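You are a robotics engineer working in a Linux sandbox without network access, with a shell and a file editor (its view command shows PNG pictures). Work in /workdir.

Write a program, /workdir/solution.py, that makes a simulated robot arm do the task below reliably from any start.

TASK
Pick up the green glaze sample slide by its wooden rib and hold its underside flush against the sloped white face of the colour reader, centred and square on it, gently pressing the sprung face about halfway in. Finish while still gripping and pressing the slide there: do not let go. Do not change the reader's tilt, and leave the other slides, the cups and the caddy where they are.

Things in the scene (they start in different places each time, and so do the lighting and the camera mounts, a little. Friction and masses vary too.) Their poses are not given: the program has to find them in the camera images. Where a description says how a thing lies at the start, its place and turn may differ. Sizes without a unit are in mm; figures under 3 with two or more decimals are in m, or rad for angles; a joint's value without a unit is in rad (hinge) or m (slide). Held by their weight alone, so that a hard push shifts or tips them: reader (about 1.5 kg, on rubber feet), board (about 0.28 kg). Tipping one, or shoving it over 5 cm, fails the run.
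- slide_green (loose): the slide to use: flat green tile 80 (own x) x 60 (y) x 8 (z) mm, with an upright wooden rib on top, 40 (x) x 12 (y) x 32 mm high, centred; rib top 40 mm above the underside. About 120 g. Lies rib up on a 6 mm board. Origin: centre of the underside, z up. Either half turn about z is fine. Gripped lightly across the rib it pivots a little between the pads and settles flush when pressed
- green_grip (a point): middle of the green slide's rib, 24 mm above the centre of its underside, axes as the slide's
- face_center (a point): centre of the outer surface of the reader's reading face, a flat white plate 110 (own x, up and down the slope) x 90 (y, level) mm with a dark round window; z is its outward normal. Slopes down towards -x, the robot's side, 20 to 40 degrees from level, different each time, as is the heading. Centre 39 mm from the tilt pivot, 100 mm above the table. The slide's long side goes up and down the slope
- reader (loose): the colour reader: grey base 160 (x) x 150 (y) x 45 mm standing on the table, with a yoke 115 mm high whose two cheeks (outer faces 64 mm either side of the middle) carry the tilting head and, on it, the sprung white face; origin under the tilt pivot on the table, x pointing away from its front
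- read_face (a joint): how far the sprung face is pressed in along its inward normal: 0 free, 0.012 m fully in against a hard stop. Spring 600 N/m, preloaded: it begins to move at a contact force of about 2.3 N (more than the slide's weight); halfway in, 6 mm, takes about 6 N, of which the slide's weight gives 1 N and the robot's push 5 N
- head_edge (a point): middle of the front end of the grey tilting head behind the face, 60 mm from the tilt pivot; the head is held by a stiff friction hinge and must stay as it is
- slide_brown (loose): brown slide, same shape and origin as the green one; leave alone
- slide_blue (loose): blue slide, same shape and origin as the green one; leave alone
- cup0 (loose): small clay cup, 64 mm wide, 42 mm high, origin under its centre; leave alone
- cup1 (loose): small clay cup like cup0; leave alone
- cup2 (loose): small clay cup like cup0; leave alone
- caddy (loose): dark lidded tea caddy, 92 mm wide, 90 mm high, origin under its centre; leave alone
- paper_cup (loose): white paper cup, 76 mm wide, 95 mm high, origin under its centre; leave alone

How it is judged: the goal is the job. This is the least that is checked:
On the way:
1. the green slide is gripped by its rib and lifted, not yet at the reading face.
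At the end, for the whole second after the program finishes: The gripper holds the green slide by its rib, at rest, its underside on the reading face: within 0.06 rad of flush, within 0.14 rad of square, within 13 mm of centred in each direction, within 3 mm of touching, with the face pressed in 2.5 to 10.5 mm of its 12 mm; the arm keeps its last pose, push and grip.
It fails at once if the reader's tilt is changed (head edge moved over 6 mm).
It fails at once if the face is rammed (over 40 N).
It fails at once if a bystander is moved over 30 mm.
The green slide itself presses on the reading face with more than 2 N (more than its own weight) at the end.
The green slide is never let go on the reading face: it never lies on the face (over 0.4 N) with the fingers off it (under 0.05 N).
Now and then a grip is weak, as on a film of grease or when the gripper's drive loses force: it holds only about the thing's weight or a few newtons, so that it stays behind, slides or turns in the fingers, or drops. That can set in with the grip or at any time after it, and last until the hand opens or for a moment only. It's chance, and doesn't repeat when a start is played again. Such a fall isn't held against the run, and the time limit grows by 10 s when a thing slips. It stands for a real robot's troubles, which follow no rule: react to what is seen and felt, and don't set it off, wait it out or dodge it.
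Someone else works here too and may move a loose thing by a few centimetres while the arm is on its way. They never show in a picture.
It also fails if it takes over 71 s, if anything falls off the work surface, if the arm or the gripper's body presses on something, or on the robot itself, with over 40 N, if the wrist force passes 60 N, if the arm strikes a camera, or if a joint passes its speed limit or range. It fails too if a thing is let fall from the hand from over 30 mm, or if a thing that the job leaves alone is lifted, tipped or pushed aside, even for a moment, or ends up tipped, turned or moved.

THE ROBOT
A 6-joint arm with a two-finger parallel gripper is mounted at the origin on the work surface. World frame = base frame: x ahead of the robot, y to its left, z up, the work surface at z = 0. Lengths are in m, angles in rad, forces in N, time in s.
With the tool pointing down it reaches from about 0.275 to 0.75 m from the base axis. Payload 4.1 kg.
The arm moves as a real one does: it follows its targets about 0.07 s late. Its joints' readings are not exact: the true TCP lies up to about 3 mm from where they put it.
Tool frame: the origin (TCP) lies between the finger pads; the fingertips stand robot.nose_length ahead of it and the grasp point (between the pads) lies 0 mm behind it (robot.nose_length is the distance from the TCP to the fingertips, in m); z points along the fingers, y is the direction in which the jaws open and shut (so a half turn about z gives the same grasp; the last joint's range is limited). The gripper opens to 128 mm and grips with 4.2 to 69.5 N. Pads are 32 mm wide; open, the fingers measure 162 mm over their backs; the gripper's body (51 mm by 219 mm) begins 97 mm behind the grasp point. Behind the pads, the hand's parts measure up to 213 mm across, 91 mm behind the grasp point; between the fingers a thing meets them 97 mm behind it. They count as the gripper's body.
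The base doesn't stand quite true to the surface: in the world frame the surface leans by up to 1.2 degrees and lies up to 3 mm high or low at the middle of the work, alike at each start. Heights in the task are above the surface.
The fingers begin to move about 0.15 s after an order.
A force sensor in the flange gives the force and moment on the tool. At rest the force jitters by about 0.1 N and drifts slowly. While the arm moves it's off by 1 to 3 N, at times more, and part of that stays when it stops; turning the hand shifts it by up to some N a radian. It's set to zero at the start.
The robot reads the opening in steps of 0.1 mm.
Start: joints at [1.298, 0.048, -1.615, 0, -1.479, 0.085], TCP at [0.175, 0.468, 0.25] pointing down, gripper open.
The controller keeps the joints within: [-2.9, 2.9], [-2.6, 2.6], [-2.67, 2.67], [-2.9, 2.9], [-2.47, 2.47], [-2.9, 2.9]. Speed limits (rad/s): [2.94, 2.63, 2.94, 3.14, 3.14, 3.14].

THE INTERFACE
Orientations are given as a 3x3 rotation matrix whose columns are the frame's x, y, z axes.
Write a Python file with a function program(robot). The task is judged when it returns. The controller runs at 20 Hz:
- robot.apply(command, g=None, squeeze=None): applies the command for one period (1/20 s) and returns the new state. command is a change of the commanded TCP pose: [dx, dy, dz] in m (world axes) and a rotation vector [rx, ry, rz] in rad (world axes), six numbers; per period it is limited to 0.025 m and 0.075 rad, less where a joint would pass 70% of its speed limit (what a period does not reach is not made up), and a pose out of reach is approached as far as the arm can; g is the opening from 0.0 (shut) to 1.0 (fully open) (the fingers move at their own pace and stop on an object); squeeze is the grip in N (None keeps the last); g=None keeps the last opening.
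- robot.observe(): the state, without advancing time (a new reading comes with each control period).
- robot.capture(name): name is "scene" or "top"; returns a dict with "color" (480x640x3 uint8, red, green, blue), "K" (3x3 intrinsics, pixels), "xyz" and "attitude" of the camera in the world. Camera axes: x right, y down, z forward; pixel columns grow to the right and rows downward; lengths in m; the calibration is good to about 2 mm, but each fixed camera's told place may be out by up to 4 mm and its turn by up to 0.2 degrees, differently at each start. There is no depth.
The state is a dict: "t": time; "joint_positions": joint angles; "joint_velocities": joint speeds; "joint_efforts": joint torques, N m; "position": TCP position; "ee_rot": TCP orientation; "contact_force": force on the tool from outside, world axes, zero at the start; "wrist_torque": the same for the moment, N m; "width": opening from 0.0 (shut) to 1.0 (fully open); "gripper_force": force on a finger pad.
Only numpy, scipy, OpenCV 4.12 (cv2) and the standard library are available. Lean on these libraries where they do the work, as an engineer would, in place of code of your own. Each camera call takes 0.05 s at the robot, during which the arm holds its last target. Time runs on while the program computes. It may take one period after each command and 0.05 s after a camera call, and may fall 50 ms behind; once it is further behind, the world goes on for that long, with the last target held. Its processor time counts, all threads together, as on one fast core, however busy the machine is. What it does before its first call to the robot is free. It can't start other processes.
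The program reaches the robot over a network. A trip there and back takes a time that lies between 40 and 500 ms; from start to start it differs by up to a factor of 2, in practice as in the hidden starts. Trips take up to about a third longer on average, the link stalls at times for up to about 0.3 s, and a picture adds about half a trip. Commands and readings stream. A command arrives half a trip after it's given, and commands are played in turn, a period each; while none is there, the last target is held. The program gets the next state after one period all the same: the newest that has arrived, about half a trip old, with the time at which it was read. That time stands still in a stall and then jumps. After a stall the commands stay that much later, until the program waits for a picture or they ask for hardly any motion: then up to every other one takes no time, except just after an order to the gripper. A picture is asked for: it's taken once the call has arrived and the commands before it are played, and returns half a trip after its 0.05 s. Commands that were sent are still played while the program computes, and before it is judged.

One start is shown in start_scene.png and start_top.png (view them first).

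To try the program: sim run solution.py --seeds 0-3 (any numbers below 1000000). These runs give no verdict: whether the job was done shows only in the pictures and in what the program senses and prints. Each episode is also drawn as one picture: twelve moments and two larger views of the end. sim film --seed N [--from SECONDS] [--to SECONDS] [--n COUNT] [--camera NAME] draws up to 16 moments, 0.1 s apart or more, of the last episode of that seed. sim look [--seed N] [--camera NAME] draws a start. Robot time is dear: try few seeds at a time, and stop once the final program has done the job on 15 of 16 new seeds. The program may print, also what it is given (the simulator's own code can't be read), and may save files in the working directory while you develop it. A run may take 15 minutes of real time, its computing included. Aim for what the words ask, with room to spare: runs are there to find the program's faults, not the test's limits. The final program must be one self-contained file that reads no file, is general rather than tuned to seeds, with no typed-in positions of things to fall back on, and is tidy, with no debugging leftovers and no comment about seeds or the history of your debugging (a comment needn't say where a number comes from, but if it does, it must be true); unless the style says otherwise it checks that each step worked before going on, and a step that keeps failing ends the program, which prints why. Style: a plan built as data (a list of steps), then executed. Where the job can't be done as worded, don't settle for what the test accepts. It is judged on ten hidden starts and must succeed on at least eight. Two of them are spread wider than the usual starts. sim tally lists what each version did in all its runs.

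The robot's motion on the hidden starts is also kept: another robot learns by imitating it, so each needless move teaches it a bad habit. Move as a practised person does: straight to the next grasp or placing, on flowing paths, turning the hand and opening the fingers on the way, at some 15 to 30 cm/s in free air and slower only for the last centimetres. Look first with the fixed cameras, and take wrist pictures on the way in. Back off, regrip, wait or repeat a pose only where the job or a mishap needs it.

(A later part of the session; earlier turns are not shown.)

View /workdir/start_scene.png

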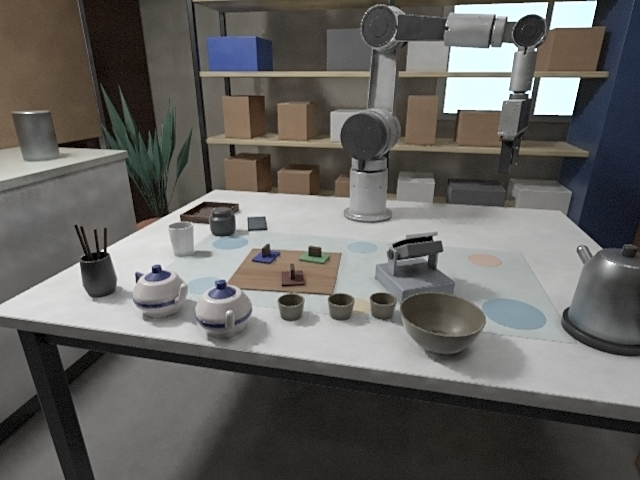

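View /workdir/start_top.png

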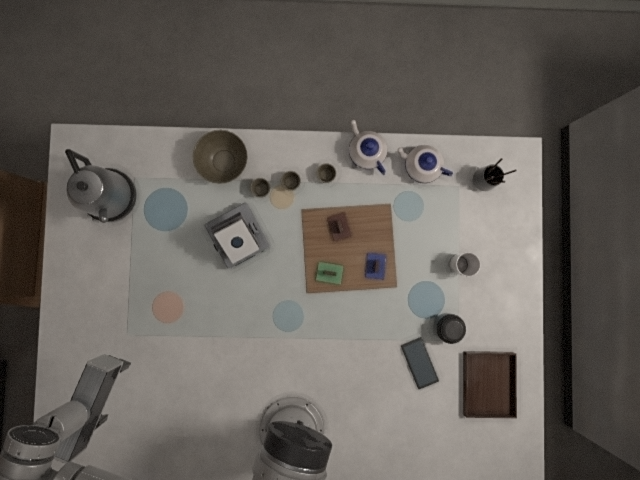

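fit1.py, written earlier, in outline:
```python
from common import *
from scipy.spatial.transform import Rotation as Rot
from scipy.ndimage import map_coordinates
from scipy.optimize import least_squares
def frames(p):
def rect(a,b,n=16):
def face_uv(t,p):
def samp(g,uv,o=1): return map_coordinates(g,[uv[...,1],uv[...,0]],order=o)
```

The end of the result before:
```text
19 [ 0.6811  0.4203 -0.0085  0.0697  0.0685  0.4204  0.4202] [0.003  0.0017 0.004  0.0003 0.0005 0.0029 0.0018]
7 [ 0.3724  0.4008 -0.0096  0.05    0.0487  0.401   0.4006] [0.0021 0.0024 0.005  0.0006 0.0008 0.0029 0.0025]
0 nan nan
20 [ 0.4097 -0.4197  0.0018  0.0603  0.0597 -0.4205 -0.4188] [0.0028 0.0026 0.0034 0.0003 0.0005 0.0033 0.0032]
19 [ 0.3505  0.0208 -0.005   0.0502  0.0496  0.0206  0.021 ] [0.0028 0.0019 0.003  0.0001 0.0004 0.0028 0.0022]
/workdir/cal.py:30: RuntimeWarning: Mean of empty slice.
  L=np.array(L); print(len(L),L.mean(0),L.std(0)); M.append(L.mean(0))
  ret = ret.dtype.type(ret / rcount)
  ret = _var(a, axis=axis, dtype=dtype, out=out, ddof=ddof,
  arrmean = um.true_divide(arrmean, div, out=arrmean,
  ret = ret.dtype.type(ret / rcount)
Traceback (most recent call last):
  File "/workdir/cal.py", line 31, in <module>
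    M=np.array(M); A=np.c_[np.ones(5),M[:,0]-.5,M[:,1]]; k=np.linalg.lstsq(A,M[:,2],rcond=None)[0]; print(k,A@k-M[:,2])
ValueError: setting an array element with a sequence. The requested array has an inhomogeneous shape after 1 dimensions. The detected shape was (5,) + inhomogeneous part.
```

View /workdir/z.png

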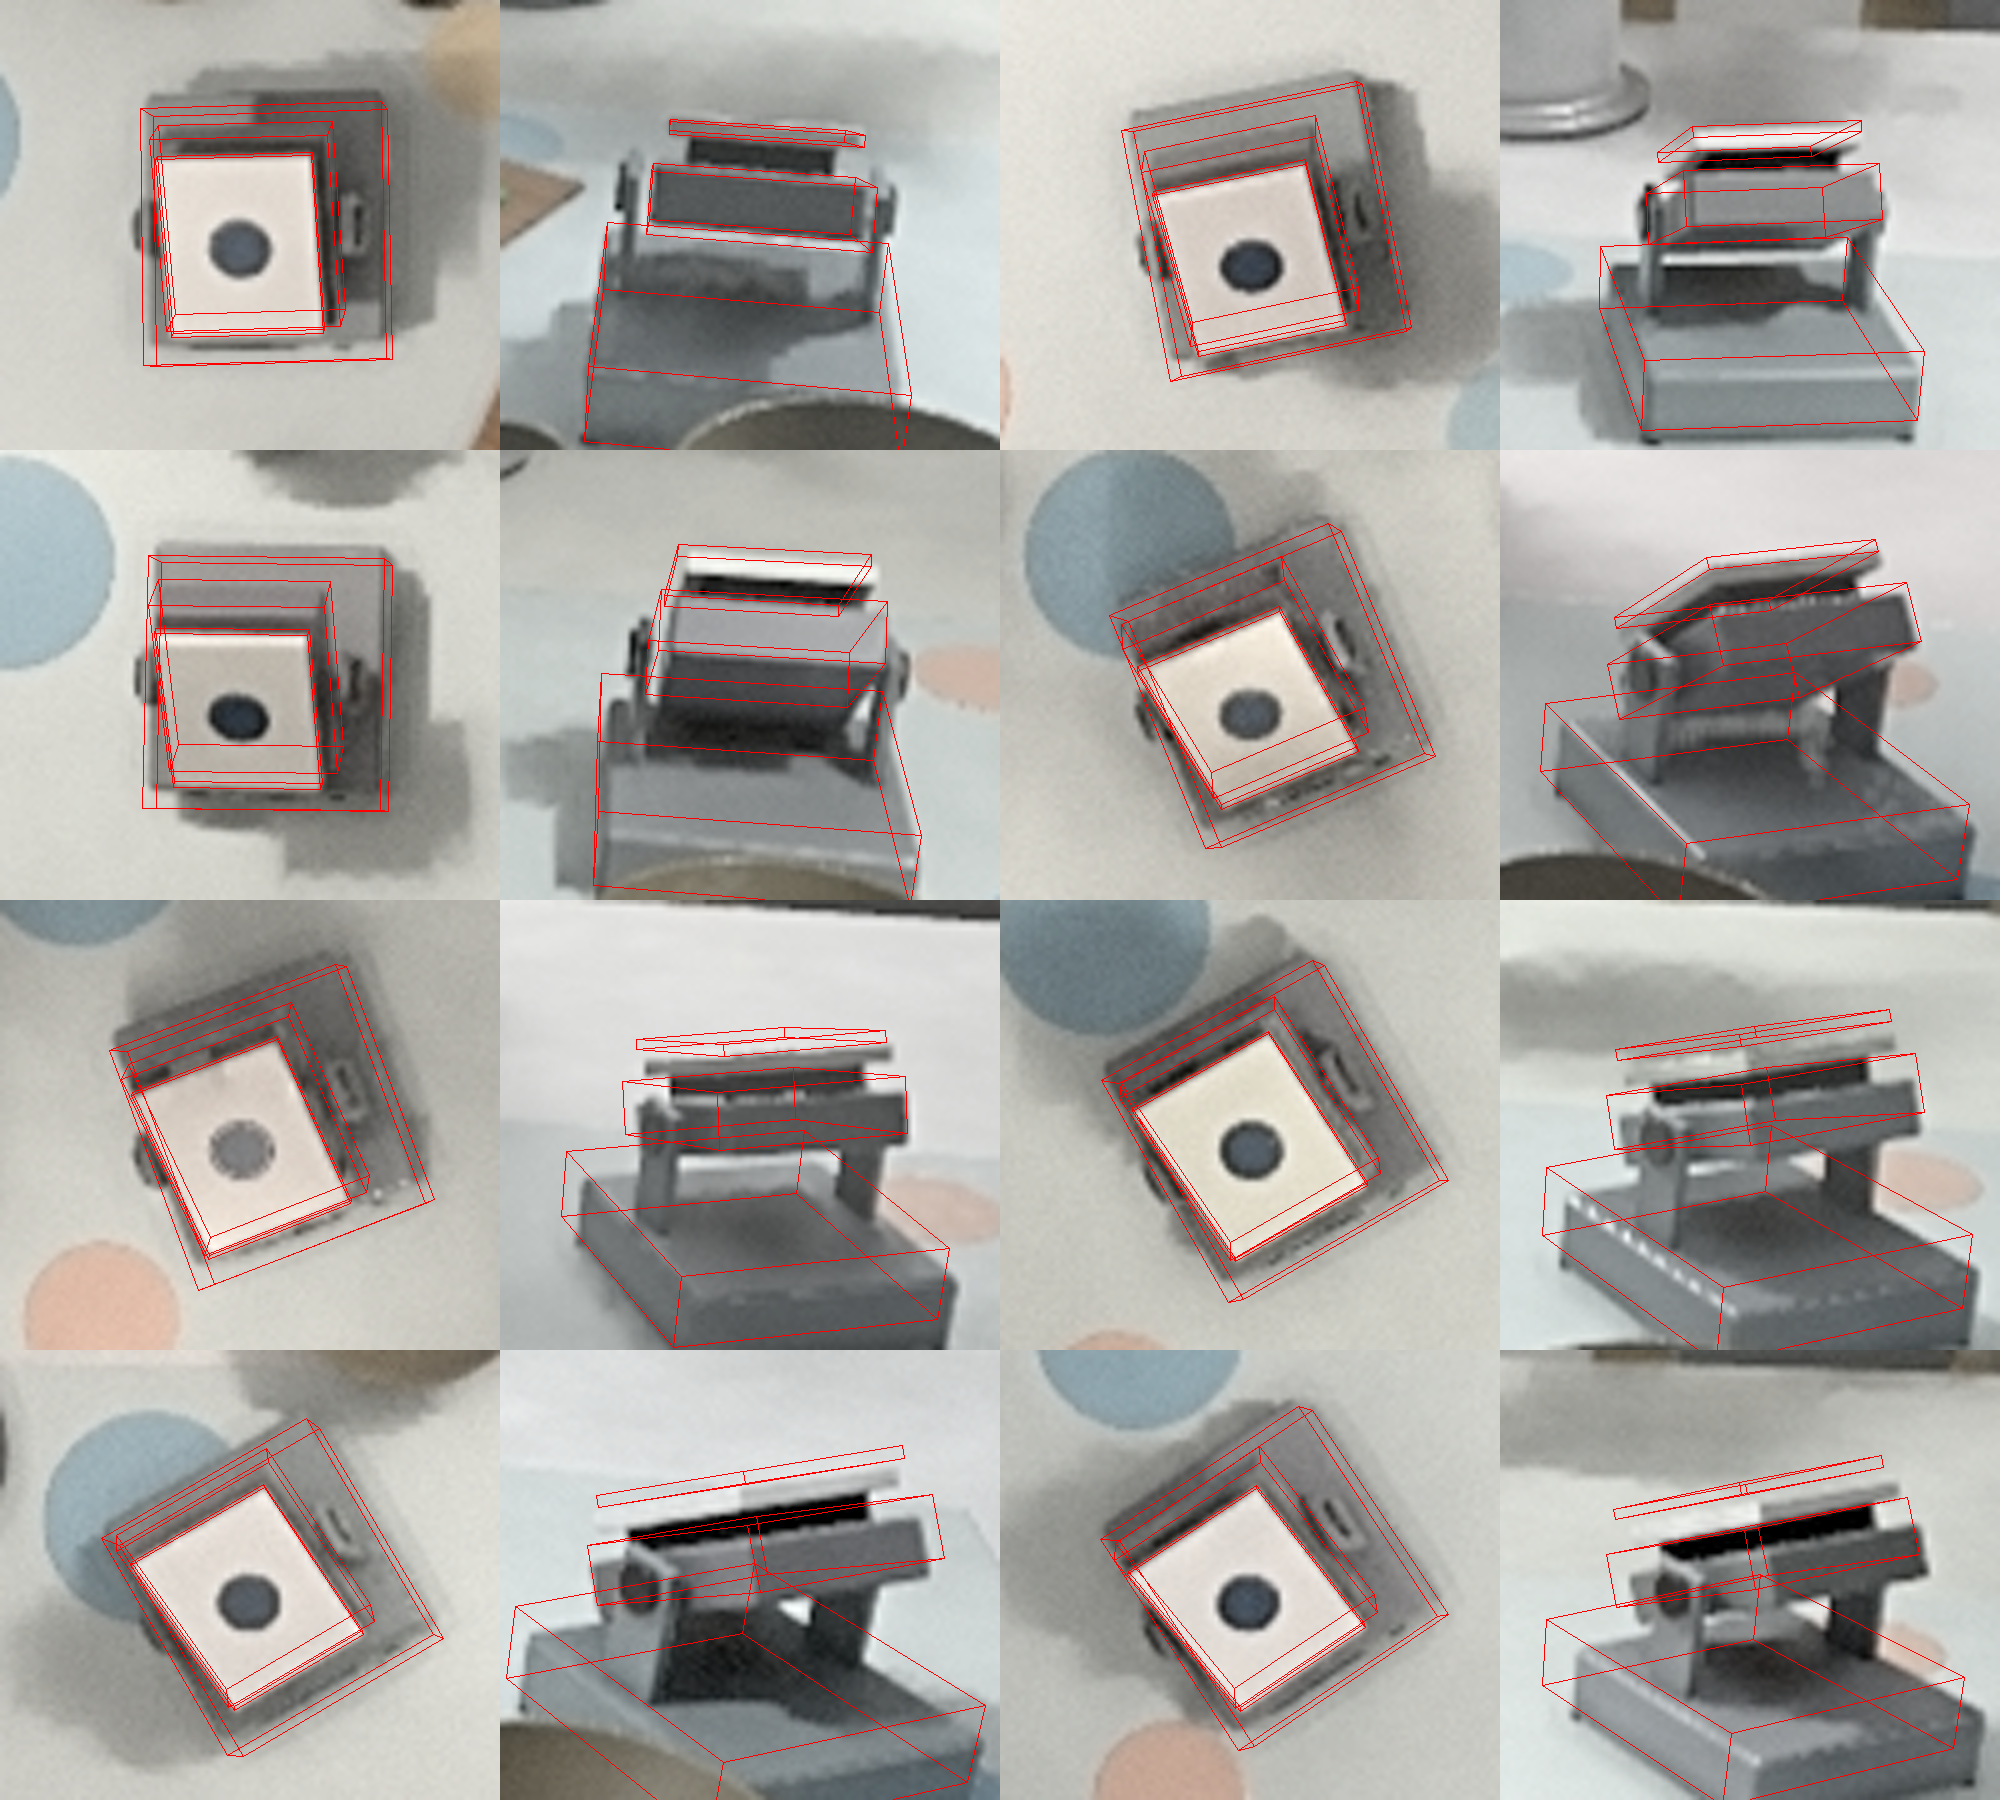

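```bash
cd /workdir; cat > fit2.py <<'E'
from fit1 import *
np.set_printoptions(precision=4,suppress=True,linewidth=170)
SR=Rot.from_rotvec([-.0136,-.004,0]).as_matrix(); SO=np.array([0,0,-.0055])
def load2(s):
    out=[]
    for c in load(s):
        c=dict(c); c['xyz']=(c['xyz']-SO)@SR; c['attitude']=SR.T@c['attitude']; c['g']=cv2.GaussianBlur(c['color'].mean(2).astype(np.float32),(0,0),.5); out.append(c)
    return out
names='hx hy hlo hhi bx by pt ox blo bhi cx ci ct basex basey'.split()
D0=np.array([60,50,-15,15,45,36,6,5,3,45,16,58,115,80,75.])
def boxes(p,D):
    hx,hy,hlo,hhi,bx,by,pt,ox,blo,bhi,cx,ci,ct,X,Y=D/1000
    o,Rb,pv,Rh=frames(p)
    return [(pv,Rh,[-.055,-.045,.039-pt],[.055,.045,.039]),(pv,Rh,[-hx,-hy,hlo],[hx,hy,hhi]),(pv,Rh,[-bx,-by,hhi],[bx,by,.039-pt]),
      (o,Rb,[ox-X,-Y,blo],[ox+X,Y,bhi]),(o,Rb,[-cx,ci,bhi],[cx,.064,ct]),(o,Rb,[-cx,-.064,bhi],[cx,-ci,ct])]
def samples(B):
    I=[];U=[];A=[]
    for b,(o,R,lo,hi) in enumerate(B):
        for ax in range(3):
            n=int((hi[ax]-lo[ax])/.006)
            for i in(0,1):
                for j in(0,1):
                    for k in range(n):
                        I.append(b);U.append(np.roll([(k+.5)/n,i,j],ax));A.append(ax)
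    return np.array(I),np.array(U),np.array(A)
I,U,A=samples(boxes([0,0,0,0],D0))
def pts(B):
    o,R,lo,hi=[np.array(x) for x in zip(*B)]
    return o[I]+np.einsum('nij,nj->ni',R[I],lo[I]+U*(hi-lo)[I]),R[I,:,A]
def visible(c,P,B):
    ok=np.ones(len(P),bool)
    for o,R,lo,hi in B:
        a=(P-o)@R; d=(c['xyz']-P)@R
        t0=(np.add(lo,1e-5)-a)/d;t1=(np.add(hi,-1e-5)-a)/d
        ok&=~(np.maximum(np.minimum(t0,t1).max(1),0)<np.maximum(t0,t1).min(1))
    return ok
def match(c,B,sh,rng):
    P,T=pts(B); ok=np.flatnonzero(visible(c,P,B)); u=project(c,P[ok]); tg=project(c,P[ok]+1e-3*T[ok])-u; u=u+sh
    n=np.c_[-tg[:,1],tg[:,0]]; L=np.linalg.norm(n,axis=1); n/=L[:,None]
    d=np.arange(-rng,rng+.01,.1); q=u[:,None]+d[None,:,None]*n[:,None]
    S=lambda q:cv2.remap(c['g'],q.astype(np.float32),None,cv2.INTER_CUBIC)
    gr=abs(S(q-.6*n[:,None])-S(q+.6*n[:,None])); gr=cv2.GaussianBlur(gr,(9,1),2)
    pk=np.zeros_like(gr,bool); pk[:,1:-1]=(gr[:,1:-1]>gr[:,:-2])&(gr[:,1:-1]>=gr[:,2:])
    sc=gr*pk*np.exp(-(d/rng)**2); k=sc.argmax(1); st=sc.max(1)
    return ok,u+d[k][:,None]*n,n,np.clip((st-3)/15,0,1)*np.sqrt(L/L.max())
def res(cs,M,p,D):
    P,_=pts(boxes(p,D))
    return np.concatenate([((project(c,P[ok])+p[4+2*i:6+2*i]-e)*n).sum(1)*w for i,(c,(ok,e,n,w)) in enumerate(zip(cs,M))])
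def rob(r): return np.sign(r)*np.sqrt(np.log1p((r/.4)**2))*.4
def fit(cs,p,D,rs,wt=(1,1)):
    for rng in rs:
        M=[match(c,boxes(p,D),p[4+2*i:6+2*i],rng) for i,c in enumerate(cs)]
        M=[(a,b,c,w*k) for (a,b,c,w),k in zip(M,wt)]
        p=least_squares(lambda p:np.r_[rob(res(cs,M,p,D)),p[4:]*1.],p,x_scale=[.003,.003,.05,.05,1,1,1,1],max_nfev=8).x
    return p,M
if __name__=='__main__':
    T=pickle.load(open('top_fit.pkl','rb')); C=[load2(s) for s in range(24)]
    Ps=[np.r_[T[s][:4],0,0,0,0] for s in range(24)]; D=D0.copy()
    for it in range(7):
        F=[fit(C[s],Ps[s],D,(3,2) if it<3 else (1.5,1.5)) for s in range(24)]; Ps=[f[0] for f in F]
        # Gauss-Newton on dims with poses eliminated
        H=np.eye(len(D))*.05;g=0
        for s,(p,M) in enumerate(F):
            r=res(C[s],M,p,D); w=1/np.sqrt(1+(r/.5)**2)
            Jd=np.array([(res(C[s],M,p,D+e*.01)-r)/.01 for e in np.eye(len(D))]).T*w[:,None]
            Jp=np.array([(res(C[s],M,p+e*1e-5,D)-r)/1e-5 for e in np.eye(8)[2:]]).T*w[:,None]
            Jd-=Jp@np.linalg.lstsq(Jp,Jd,rcond=None)[0]; H=H+Jd.T@Jd; g=g+Jd.T@(r*w)
        D=D-1.5*np.linalg.solve(H,g); print(dict(zip(names,D.round(1).tolist())))
    for s in range(24):
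        p=Ps[s]; a=fit(C[s],p,D,(1.5,1.5),(1,.02))[0]; b=fit(C[s],p,D,(1.5,1.5),(.02,1))[0]
        print(s,p[:2],'yaw',np.degrees([p[2],a[2],b[2]]).round(1),'tilt',np.degrees([p[3],a[3],b[3],T[s][3]]).round(1),p[4:].round(1))
    pickle.dump((Ps,D),open('joint.pkl','wb'))
    L=[]
    for s in [0,2,3,4,6,8,22,16]:
        p=Ps[s];B=boxes(p,D);P,_=pts(B)
        for i,cam in enumerate(C[s]):
            u,v=project(cam,B[0][0]-[0,0,.015]).astype(int)
            im=cam['color'][v-45:v+45,u-50:u+50]; im=np.clip(im*(230/np.percentile(im,99)),0,255).astype(np.uint8)
            im=cv2.resize(im,None,fx=5,fy=5,interpolation=cv2.INTER_CUBIC)
            for q in (project(cam,P[visible(cam,P,B)])+p[4+2*i:6+2*i]-[u-50,v-45]+.5)*5-.5: cv2.circle(im,tuple(q.round().astype(int)),1,(255,0,0),-1)
            L.append(im)
    cv2.imwrite('z.png',np.vstack([np.hstack(L[i:i+4]) for i in range(0,16,4)])[...,::-1])
E
OMP_NUM_THREADS=1 python3 fit2.py
```

View /workdir/z.png

```bash
cd /workdir; cat > probe.py <<'E'
import numpy as np
def program(robot):
    np.set_printoptions(precision=4,suppress=True)
    s=robot.observe(); p=s['position'].copy()
    def go(q,v=.3):
        nonlocal p,s
        q=np.array(q);n=max(6,int(np.linalg.norm(q-p)/v*30));a=p.copy()
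        for i in range(1,n+1):
            u=i/n;t=a+(q-a)*u*u*(3-2*u);s=robot.apply(np.r_[t-p,0,0,0],g=.1);p=t
    for k,(x,y) in enumerate(((.3,.4),(.33,.05),(.62,.0),(.29,-.25))):
        go([x,y,.08]);go([x,y,.011-.0037-.0136*y+.007])
        for i in range(8): s=robot.apply(np.zeros(6))
        f0=s['contact_force'][2];L=[]
        for i in range(70):
            s=robot.apply([0,0,-.00025,0,0,0]);p[2]-=.00025;L.append((p[2],s['position'][2],s['contact_force'][2]-f0))
            if L[-1][2]>3:break
        z=s['position'][2]-.011
        for i in range(7):
            s=robot.apply(np.zeros(6));L.append((p[2],s['position'][2],s['contact_force'][2]-f0))
        print(x,y,'surface mm',round(z*1e3,2))
        if k==1: print(' | '.join('%.2f %.2f %.1f'%(a*1e3,b*1e3,c) for a,b,c in L[-14:]))
        go([x,y,.08])
E
sim run probe.py --seeds 3; sim run probe.py --seeds 9-10
```

```text
{'hx': 58.6, 'hy': 49.5, 'hlo': -14.0, 'hhi': 16.1, 'bx': 43.1, 'by': 35.4, 'pt': 5.6, 'ox': 6.6, 'blo': 3.2, 'bhi': 45.5, 'cx': 16.5, 'ci': 57.3, 'ct': 116.4, 'basex': 80.1, 'basey': 73.8}
{'hx': 58.2, 'hy': 49.2, 'hlo': -13.2, 'hhi': 17.0, 'bx': 43.3, 'by': 35.4, 'pt': 6.3, 'ox': 7.7, 'blo': 3.5, 'bhi': 45.2, 'cx': 16.6, 'ci': 56.7, 'ct': 116.8, 'basex': 80.0, 'basey': 73.3}
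{'hx': 58.5, 'hy': 49.2, 'hlo': -12.5, 'hhi': 17.4, 'bx': 44.5, 'by': 35.2, 'pt': 7.7, 'ox': 8.5, 'blo': 3.6, 'bhi': 44.6, 'cx': 16.6, 'ci': 56.6, 'ct': 116.5, 'basex': 79.7, 'basey': 73.2}
{'hx': 58.7, 'hy': 49.1, 'hlo': -12.2, 'hhi': 17.7, 'bx': 45.8, 'by': 34.5, 'pt': 8.2, 'ox': 9.0, 'blo': 3.7, 'bhi': 43.9, 'cx': 16.5, 'ci': 56.6, 'ct': 116.3, 'basex': 79.5, 'basey': 73.3}
{'hx': 58.8, 'hy': 49.1, 'hlo': -12.2, 'hhi': 17.8, 'bx': 46.4, 'by': 34.1, 'pt': 8.4, 'ox': 9.4, 'blo': 3.8, 'bhi': 43.4, 'cx': 16.6, 'ci': 56.6, 'ct': 116.2, 'basex': 79.3, 'basey': 73.4}
{'hx': 58.8, 'hy': 49.1, 'hlo': -12.2, 'hhi': 17.8, 'bx': 46.7, 'by': 34.0, 'pt': 8.5, 'ox': 9.6, 'blo': 3.9, 'bhi': 43.1, 'cx': 16.7, 'ci': 56.7, 'ct': 116.2, 'basex': 79.3, 'basey': 73.5}
{'hx': 58.8, 'hy': 49.1, 'hlo': -12.3, 'hhi': 17.8, 'bx': 46.8, 'by': 33.9, 'pt': 8.5, 'ox': 9.8, 'blo': 3.9, 'bhi': 43.0, 'cx': 16.8, 'ci': 56.7, 'ct': 116.1, 'basex': 79.2, 'basey': 73.6}
0 [0.6166 0.1858] yaw [1.1 1.2 1.1] tilt [23.3 21.6 23.3 22.3] [-0.5 -1.1 -0.  -1.7]
1 [0.5964 0.343 ] yaw [9.6 9.8 9.5] tilt [29.  28.3 29.  29.3] [-0.5  1.  -0.5  1.7]
2 [0.4853 0.184 ] yaw [12.  12.  11.7] tilt [30.1 30.7 29.9 27. ] [ 0.1 -0.3  0.3  0.5]
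3 [0.6055 0.2384] yaw [ 0.1  0.2 -0.3] tilt [40.  40.3 39.4 35.8] [0.4 0.4 0.3 0.9]
4 [0.5892 0.3142] yaw [24.  23.5 24.4] tilt [39.3 39.9 39.3 37.6] [ 0.4 -0.4  0.3 -0.2]
5 [0.6467 0.1841] yaw [18.9 19.  18.9] tilt [25.4 24.9 25.2 25. ] [-0.4 -0.3 -0.3  0.5]
6 [0.4977 0.2836] yaw [21.2 21.5 20.9] tilt [22.4 22.5 22.4 19.1] [0.4 0.2 0.5 1. ]
7 [0.524  0.4337] yaw [5.7 5.5 5.6] tilt [32.7 33.7 32.3 29.1] [1.  0.4 0.8 0.1]
8 [0.5544 0.2959] yaw [31.2 31.4 31. ] tilt [22.6 22.8 22.5 22.4] [0.3 0.4 0.3 2. ]
9 [0.6279 0.2921] yaw [9.2 9.1 9.3] tilt [35.8 36.8 35.9 34.4] [-0.2 -0.8  0.1 -0.2]
10 [0.5708 0.4296] yaw [29.2 29.1 29.4] tilt [26.7 26.5 26.7 26.7] [0.5 0.2 0.5 1.1]
11 [0.4537 0.3543] yaw [7.  7.3 6.7] tilt [30.9 30.8 30.8 30.8] [-0.1  0.3 -0.4  0.7]
12 [0.5341 0.1812] yaw [23.2 23.2 22.8] tilt [39.2 40.  38.8 35.3] [-0.3  0.4 -0.2  1.9]
13 [0.5183 0.2783] yaw [26.9 26.8 26.9] tilt [40.  40.2 39.8 34.9] [-0.2 -0.4  0.   0.4]
14 [0.605  0.3715] yaw [31.1 30.9 31.4] tilt [30.7 30.6 30.6 28.9] [-0.3  0.4 -0.3  0.8]
15 [0.6321 0.332 ] yaw [31.5 31.6 31.7] tilt [29.6 28.1 29.6 28.4] [-0.4  0.4 -0.4  1.3]
16 [0.5132 0.3231] yaw [32.8 32.9 32.8] tilt [25.9 24.8 26.  25.4] [1.4 0.6 1.2 2. ]
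17 [0.5463 0.3042] yaw [5.1 5.3 5.1] tilt [28.8 29.2 28.7 29. ] [-1.1  0.6 -1.   2. ]
18 [0.5241 0.2229] yaw [4.1 4.5 3.7] tilt [32.2 32.3 32.1 31.7] [0.2 0.6 0.1 1.6]
19 [0.4312 0.3192] yaw [1.5 1.5 1.5] tilt [21.1 22.  21.1 22. ] [-0.2 -0.3 -0.2 -0.3]
20 [0.4497 0.2685] yaw [15.9 16.  15.6] tilt [32.  32.5 31.8 31.8] [0.5 0.3 0.4 1. ]
21 [0.533  0.2742] yaw [15.1 14.8 15.3] tilt [33.5 34.6 33.2 29.2] [-1.2 -0.9 -0.8 -0.7]
22 [0.5543 0.335 ] yaw [6.5 6.8 6.4] tilt [20.8 17.2 21.  16.2] [ 0.6  0.5  0.6 -0. ]
23 [0.5204 0.2584] yaw [0.3 0.4 0. ] tilt [33.5 33.6 32.8 31. ] [1.1 0.1 0.9 0.3]
```

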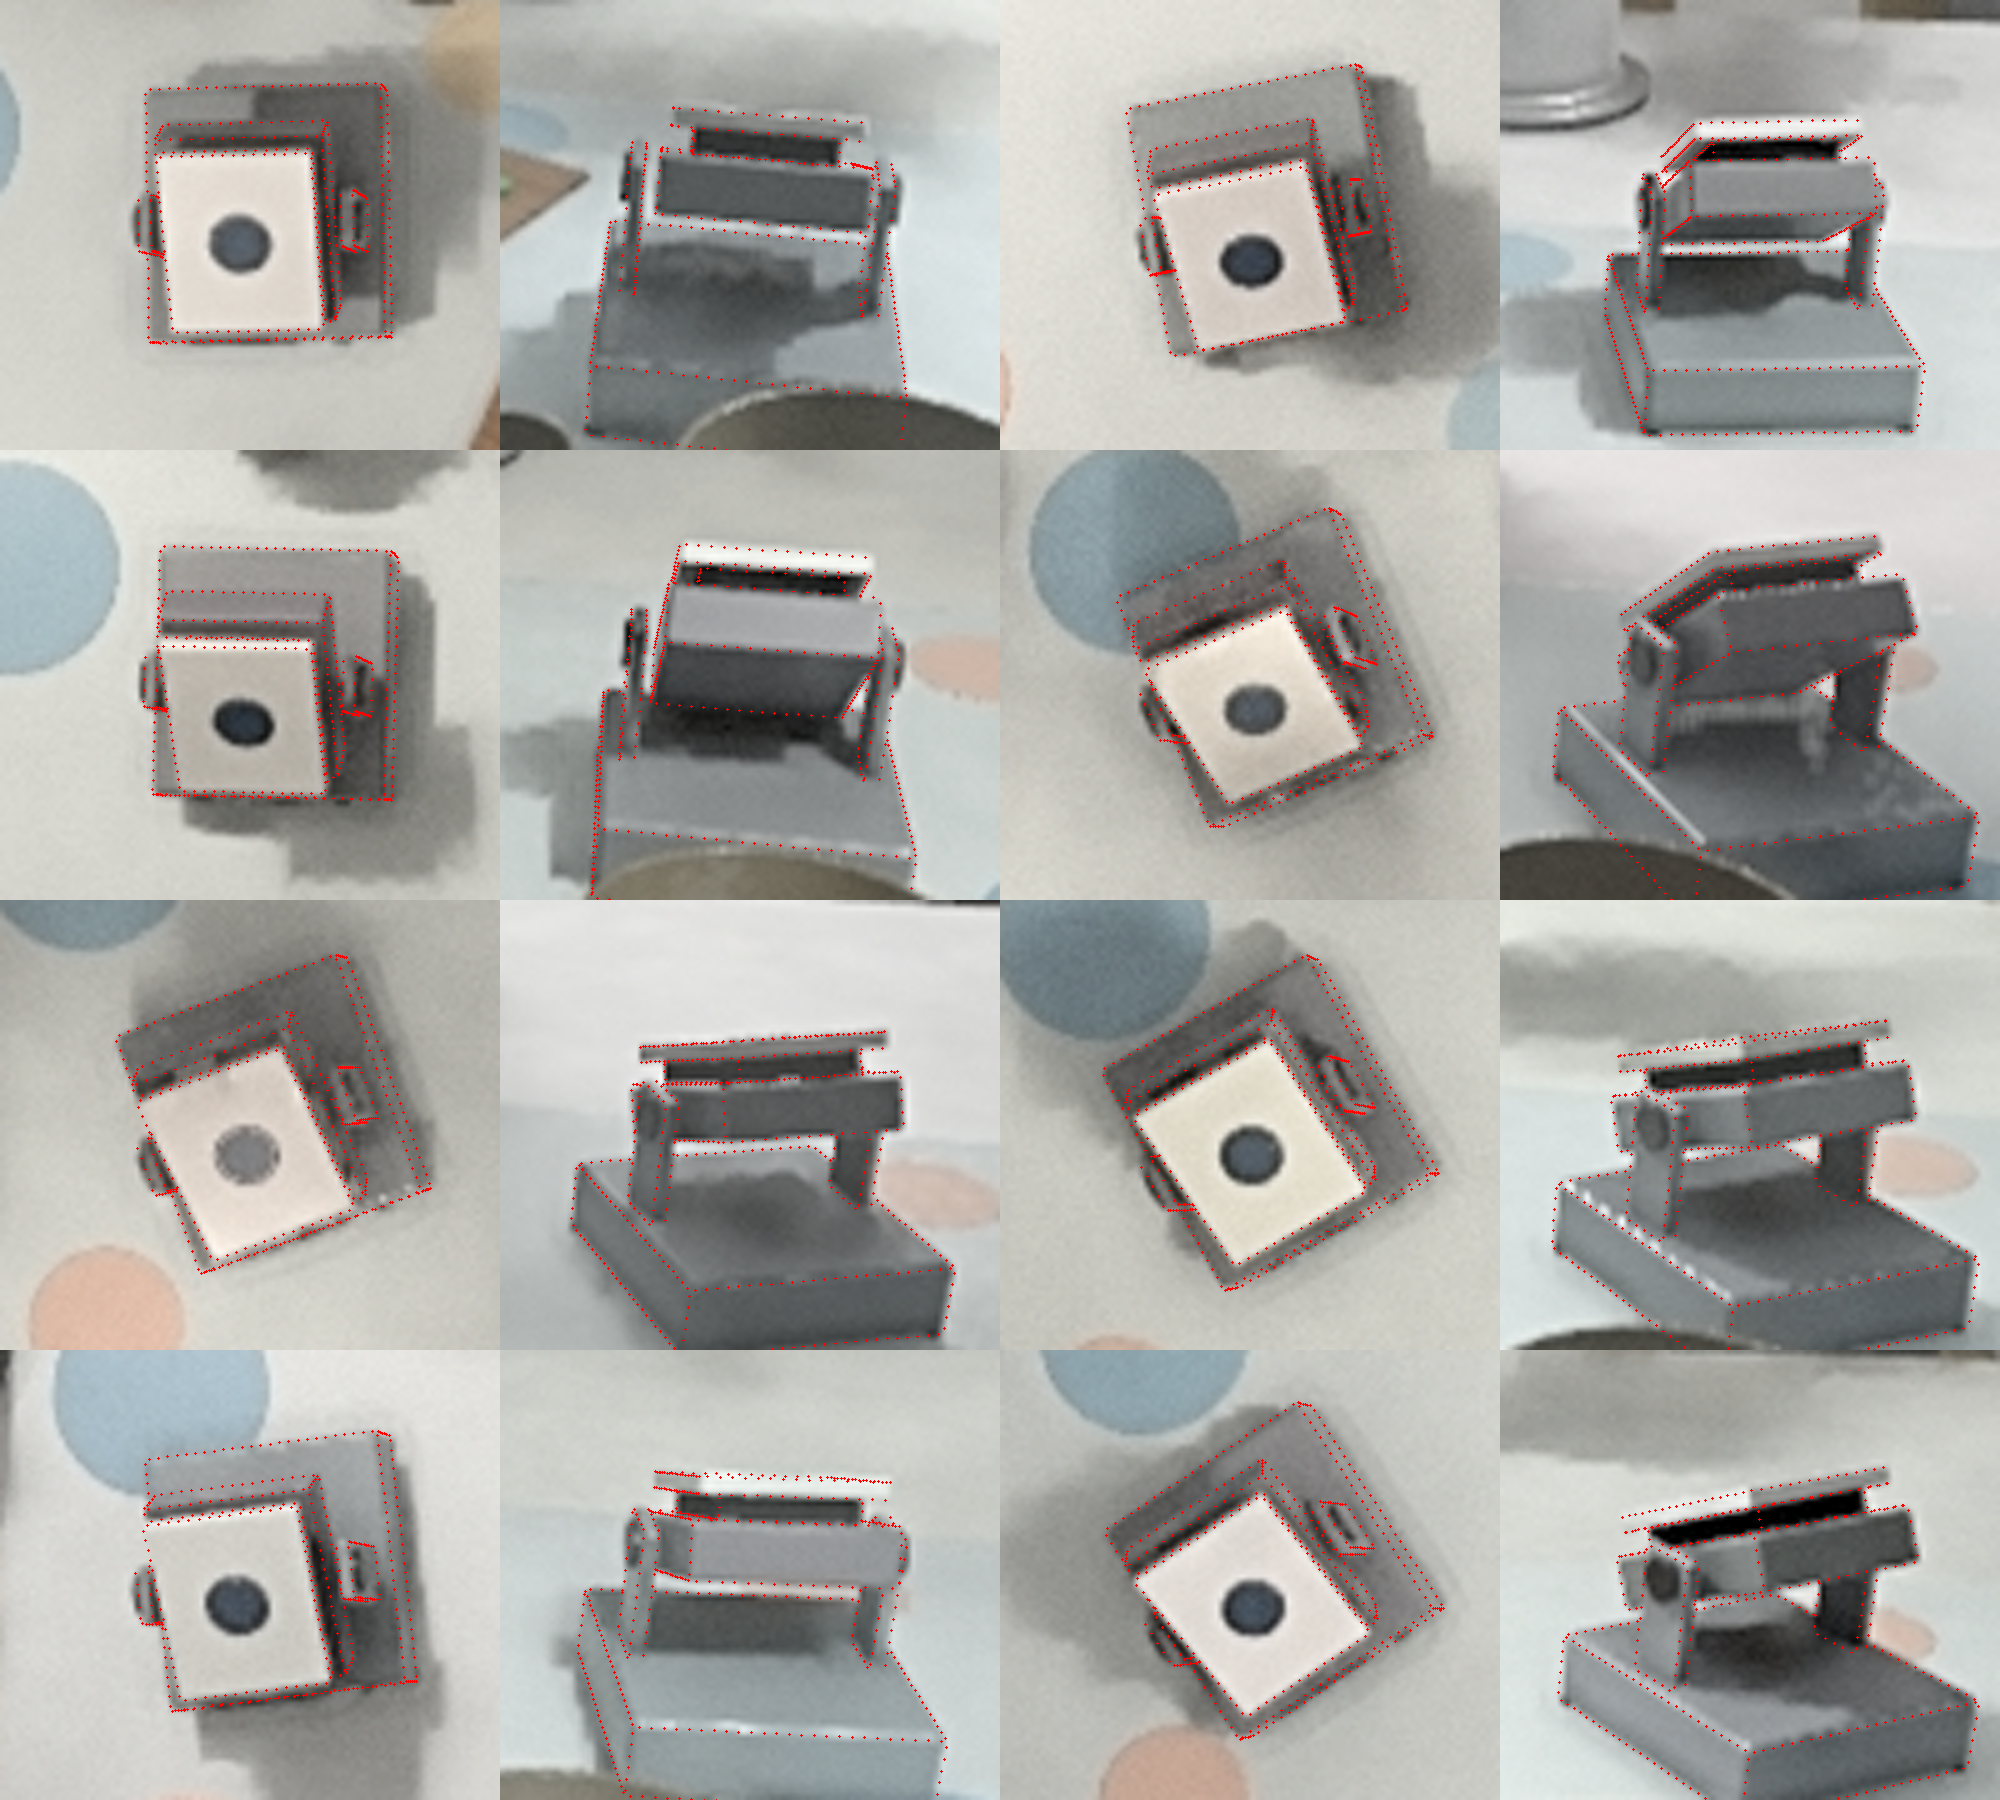

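```text
seed 3: stopped at 6.59 s: the force at the wrist passed 60 N (6.59 s)
  peaks (forces smoothed over 0.04 s; joint_speed as a share of its limit): {'wrist_N': 84.3, 'joint_speed': 0.28}
  printed:
    0.3 0.4 surface mm -8.78
seed 3 drawn, picture: /workdir/pics/film_25_3.png
1 run
seed 9: stopped at 6.71 s: the force at the wrist passed 60 N (6.71 s)
  peaks (forces smoothed over 0.04 s; joint_speed as a share of its limit): {'wrist_N': 77.63, 'joint_speed': 0.28}
  printed:
    0.3 0.4 surface mm -8.85
seed 10: stopped at 5.03 s: the force at the wrist passed 60 N (5.03 s)
  peaks (forces smoothed over 0.04 s; joint_speed as a share of its limit): {'wrist_N': 79.16, 'joint_speed': 0.28}
  printed:
    0.3 0.4 surface mm 1.84
seed 9 drawn, picture: /workdir/pics/film_27_9.png
seed 10 drawn, picture: /workdir/pics/film_27_10.png
2 run
```

View /workdir/pics/film_27_10.png

```bash
cd /workdir; cat > probe.py <<'E'
import numpy as np
def program(robot):
    np.set_printoptions(precision=1,suppress=True)
    s=robot.observe(); p=s['position'].copy()
    def step(t):
        nonlocal p,s
        s=robot.apply(np.r_[t-p,0,0,0],g=.1);p=t
        print('%.2f'%s['t'],p*1e3,s['position']*1e3,s['contact_force'],'%.3f'%s['width'])
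    def go(q,v=.3):
        q=np.array(q);n=max(6,int(np.linalg.norm(q-p)/v*30));a=p.copy()
        for i in range(1,n+1):
            u=i/n;step(a+(q-a)*u*u*(3-2*u))
    go([.3,.4,.1]);go([.3,.4,.03])
    for i in range(16): step(p)
    for i in range(16): step(p-[0,0,.0004])
    for i in range(10): step(p)
E
sim run probe.py --seeds 10
```

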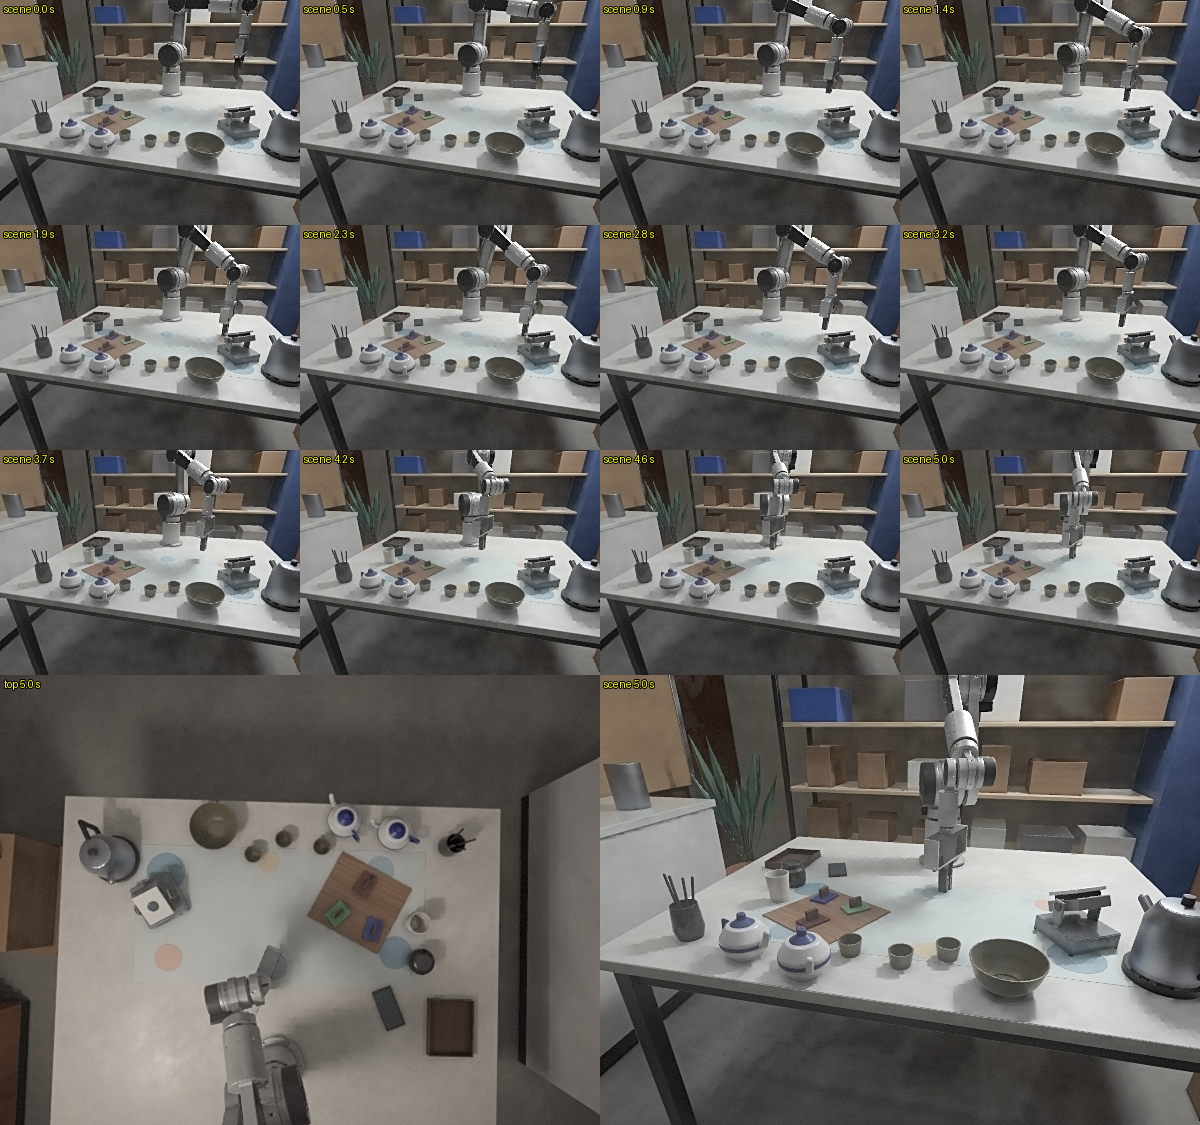

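```text
seed 10: ran (4.87 s)
  peaks (forces smoothed over 0.04 s; joint_speed as a share of its limit): {'wrist_N': 3.41, 'joint_speed': 0.19}
  printed:
    0.00 [175.9 467.4 247.9] [175.  467.8 249. ] [0. 0. 0.] 1.000
    0.00 [178.5 465.9 244.8] [175.  467.8 249. ] [0. 0. 0.] 1.000
    0.04 [182.6 463.7 239.9] [175.  467.8 249. ] [-0.1  0.  -0.1] 1.000
    0.10 [188.  460.8 233.5] [175.  467.8 249. ] [ 0.1  0.  -0. ] 1.000
    0.15 [194.5 457.2 225.7] [175.  467.8 249. ] [-0.1  0.3  0. ] 1.000
    0.20 [202.  453.2 216.8] [175.3 467.9 248.8] [-0.7  0.   0.3] 1.000
    0.24 [210.2 448.7 207. ] [176.4 468.1 247.9] [-1.5  0.7  1. ] 1.000
    0.30 [219.  444.  196.5] [180.  467.4 244.5] [-1.9  1.1  1.5] 0.973
    0.35 [228.1 439.  185.6] [184.9 465.1 239. ] [-1.8  0.4  2. ] 0.910
    0.40 [237.5 433.9 174.5] [191.  461.3 231.5] [-1.4  0.2  1.1] 0.835
    0.44 [246.8 428.9 163.3] [196.9 457.4 224.1] [-0.9  0.1  0.9] 0.768
    0.50 [256.  423.9 152.4] [205.9 451.3 212.9] [ 0.6 -0.1  1.5] 0.672
    0.55 [264.8 419.1 142. ] [213.6 446.1 203.2] [-1.6  0.3  0.6] 0.591
    0.60 [273.  414.7 132.2] [222.2 441.6 193.2] [-0.8  0.6  1. ] 0.508
    0.65 [280.5 410.6 123.3] [231.4 436.8 182.6] [-0.6 -0.2  0.2] 0.425
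    0.70 [287.  407.1 115.5] [240.9 431.6 171.5] [ 1.   0.3 -0.5] 0.343
    0.75 [292.4 404.1 109. ] [250.2 426.1 160.2] [1.  0.3 0. ] 0.260
    0.80 [296.5 401.9 104.2] [259.2 420.7 149. ] [-0.8  0.  -0.9] 0.178
    0.85 [299.1 400.5 101.1] [267.8 415.6 138.3] [ 0.7  0.5 -1. ] 0.127
    0.90 [300. 400. 100.] [275.7 410.8 128.3] [ 0.   0.5 -0.6] 0.109
    0.91 [300.  400.   96.1] [276.9 410.1 126.7] [ 0.6 -0.  -0.8] 0.108
    0.91 [300.  400.   86.1] [276.9 410.1 126.7] [ 0.6 -0.  -0.8] 0.108
    1.05 [300.  400.   72.4] [293.9 400.  105.3] [ 1.  -0.6 -0.9] 0.101
    1.10 [300.  400.   57.6] [297.5 398.2 100.8] [ 1.4 -0.4 -1.4] 0.100
    1.15 [300.  400.   43.9] [299.2 397.5  98.7] [ 1.1 -0.7 -0.5] 0.100
    1.20 [300.  400.   33.9] [299.3 397.8  98.5] [ 0.  -0.3 -0.5] 0.100
    1.25 [300. 400.  30.] [299.7 399.2  99.4] [ 0.  -0.2  0.1] 0.100
    1.29 [300. 400.  30.] [300.6 401.   99.7] [-0.2 -1.   1.5] 0.100
    1.34 [300. 400.  30.] [302.2 404.2  97.5] [-0.2 -0.   3.4] 0.100
    1.40 [300. 400.  30.] [303.8 407.3  88.6] [-0.2  0.5  3.1] 0.100
    1.45 [300. 400.  30.] [304.  407.9  75.3] [0.5 0.3 1.8] 0.100
    1.49 [300. 400.  30.] [303.1 406.5  61.9] [-0.3  0.3  0.5] 0.100
    1.55 [300. 400.  30.] [300.7 402.8  43.3] [-0.1  0.2 -2.7] 0.100
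    1.59 [300. 400.  30.] [298.7 399.5  32.9] [ 0.3 -0.6 -3.4] 0.100
    1.65 [300. 400.  30.] [296.6 396.1  25.2] [-1.1 -0.7 -3.2] 0.100
    1.70 [300. 400.  30.] [296.7 396.3  24.6] [-0.1 -1.1 -1. ] 0.100
    1.74 [300. 400.  30.] [297.9 398.3  26.7] [-0.8 -0.3 -0.6] 0.100
    1.80 [300. 400.  30.] [300.1 401.7  31. ] [0.2 0.4 0.7] 0.100
    1.84 [300. 400.  30.] [301.2 403.6  33.7] [-0.1  0.2  0.5] 0.100
    1.89 [300. 400.  30.] [302.  404.7  35.7] [-0.2  0.5  0.7] 0.100
    1.95 [300. 400.  30.] [302.1 404.8  36.1] [-0.3  0.2  0.3] 0.100
    1.99 [300. 400.  30.] [301.9 404.3  35.6] [-0.2  0.5  0.2] 0.100
    2.05 [300. 400.  30.] [301.4 403.2  34.2] [-0.2  0.6  0.2] 0.100
    2.10 [300.  400.   29.6] [300.9 402.2  32.9] [ 0.   0.3 -0.2] 0.100
    2.15 [300.  400.   29.2] [300.5 401.4  31.8] [0.2 0.3 0.2] 0.100
    2.19 [300.  400.   28.8] [300.3 400.9  31.1] [-0.1 -0.3 -0.3] 0.100
    2.24 [300.  400.   28.4] [300.2 400.6  30.6] [ 0.  -0.1  0.1] 0.100
    2.29 [300. 400.  28.] [300.1 400.5  30.4] [-0.1 -0.   0.3] 0.100
    2.35 [300.  400.   27.6] [300.1 400.5  30.4] [-0.1 -0.2  0.2] 0.100
    2.40 [300.  400.   27.2] [300.2 400.6  30.3] [-0.1  0.1  0.2] 0.100
    2.44 [300.  400.   26.8] [300.3 400.8  30.1] [0.1 0.1 0.6] 0.100
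    2.50 [300.  400.   26.4] [300.3 400.8  29.6] [0.4 0.3 0.4] 0.100
    2.55 [300. 400.  26.] [300.2 400.7  29.1] [0.2 0.1 0.5] 0.100
    2.60 [300.  400.   25.6] [300.2 400.5  28.5] [ 0.  -0.   0.2] 0.100
    2.63 [300.  400.   25.2] [300.1 400.5  28.1] [ 0.1 -0.   0.2] 0.100
    2.69 [300.  400.   24.8] [300.1 400.4  27.6] [0.1 0.  0.2] 0.100
    2.74 [300.  400.   24.4] [300.1 400.4  27.1] [-0.   0.1 -0.2] 0.100
    2.79 [300. 400.  24.] [300.1 400.4  26.7] [-0.2  0.2 -0.1] 0.100
    2.84 [300.  400.   23.6] [300.1 400.4  26.4] [0.1 0.2 0.2] 0.100
    2.89 [300.  400.   23.6] [300.1 400.5  26. ] [ 0.  -0.   0.5] 0.100
    2.95 [300.  400.   23.6] [300.1 400.5  25.6] [0.  0.2 0.2] 0.100
    2.99 [300.  400.   23.6] [300.2 400.5  25.3] [0.2 0.3 0.4] 0.100
    3.05 [300.  400.   23.6] [300.2 400.5  24.8] [-0.3  0.2  0.2] 0.100
    3.09 [300.  400.   23.6] [300.1 400.5  24.5] [-0.2 -0.1  0.2] 0.100
    3.15 [300.  400.   23.6] [300.1 400.4  24.1] [-0.3 -0.1  0.4] 0.100
    3.19 [300.  400.   23.6] [300.  400.3  23.9] [-0.3  0.2  0.2] 0.100
    3.23 [300.  400.   23.6] [300.  400.3  23.9] [-0.1 -0.1  0.5] 0.100
    3.30 [300.  400.   23.6] [300.  400.3  23.9] [-0.3 -0.1  0.5] 0.100
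    3.34 [300.  400.   23.6] [300.  400.3  23.9] [-0.2 -0.1  0.4] 0.100
seed 10 drawn, picture: /workdir/pics/film_28_10.png
1 run
```

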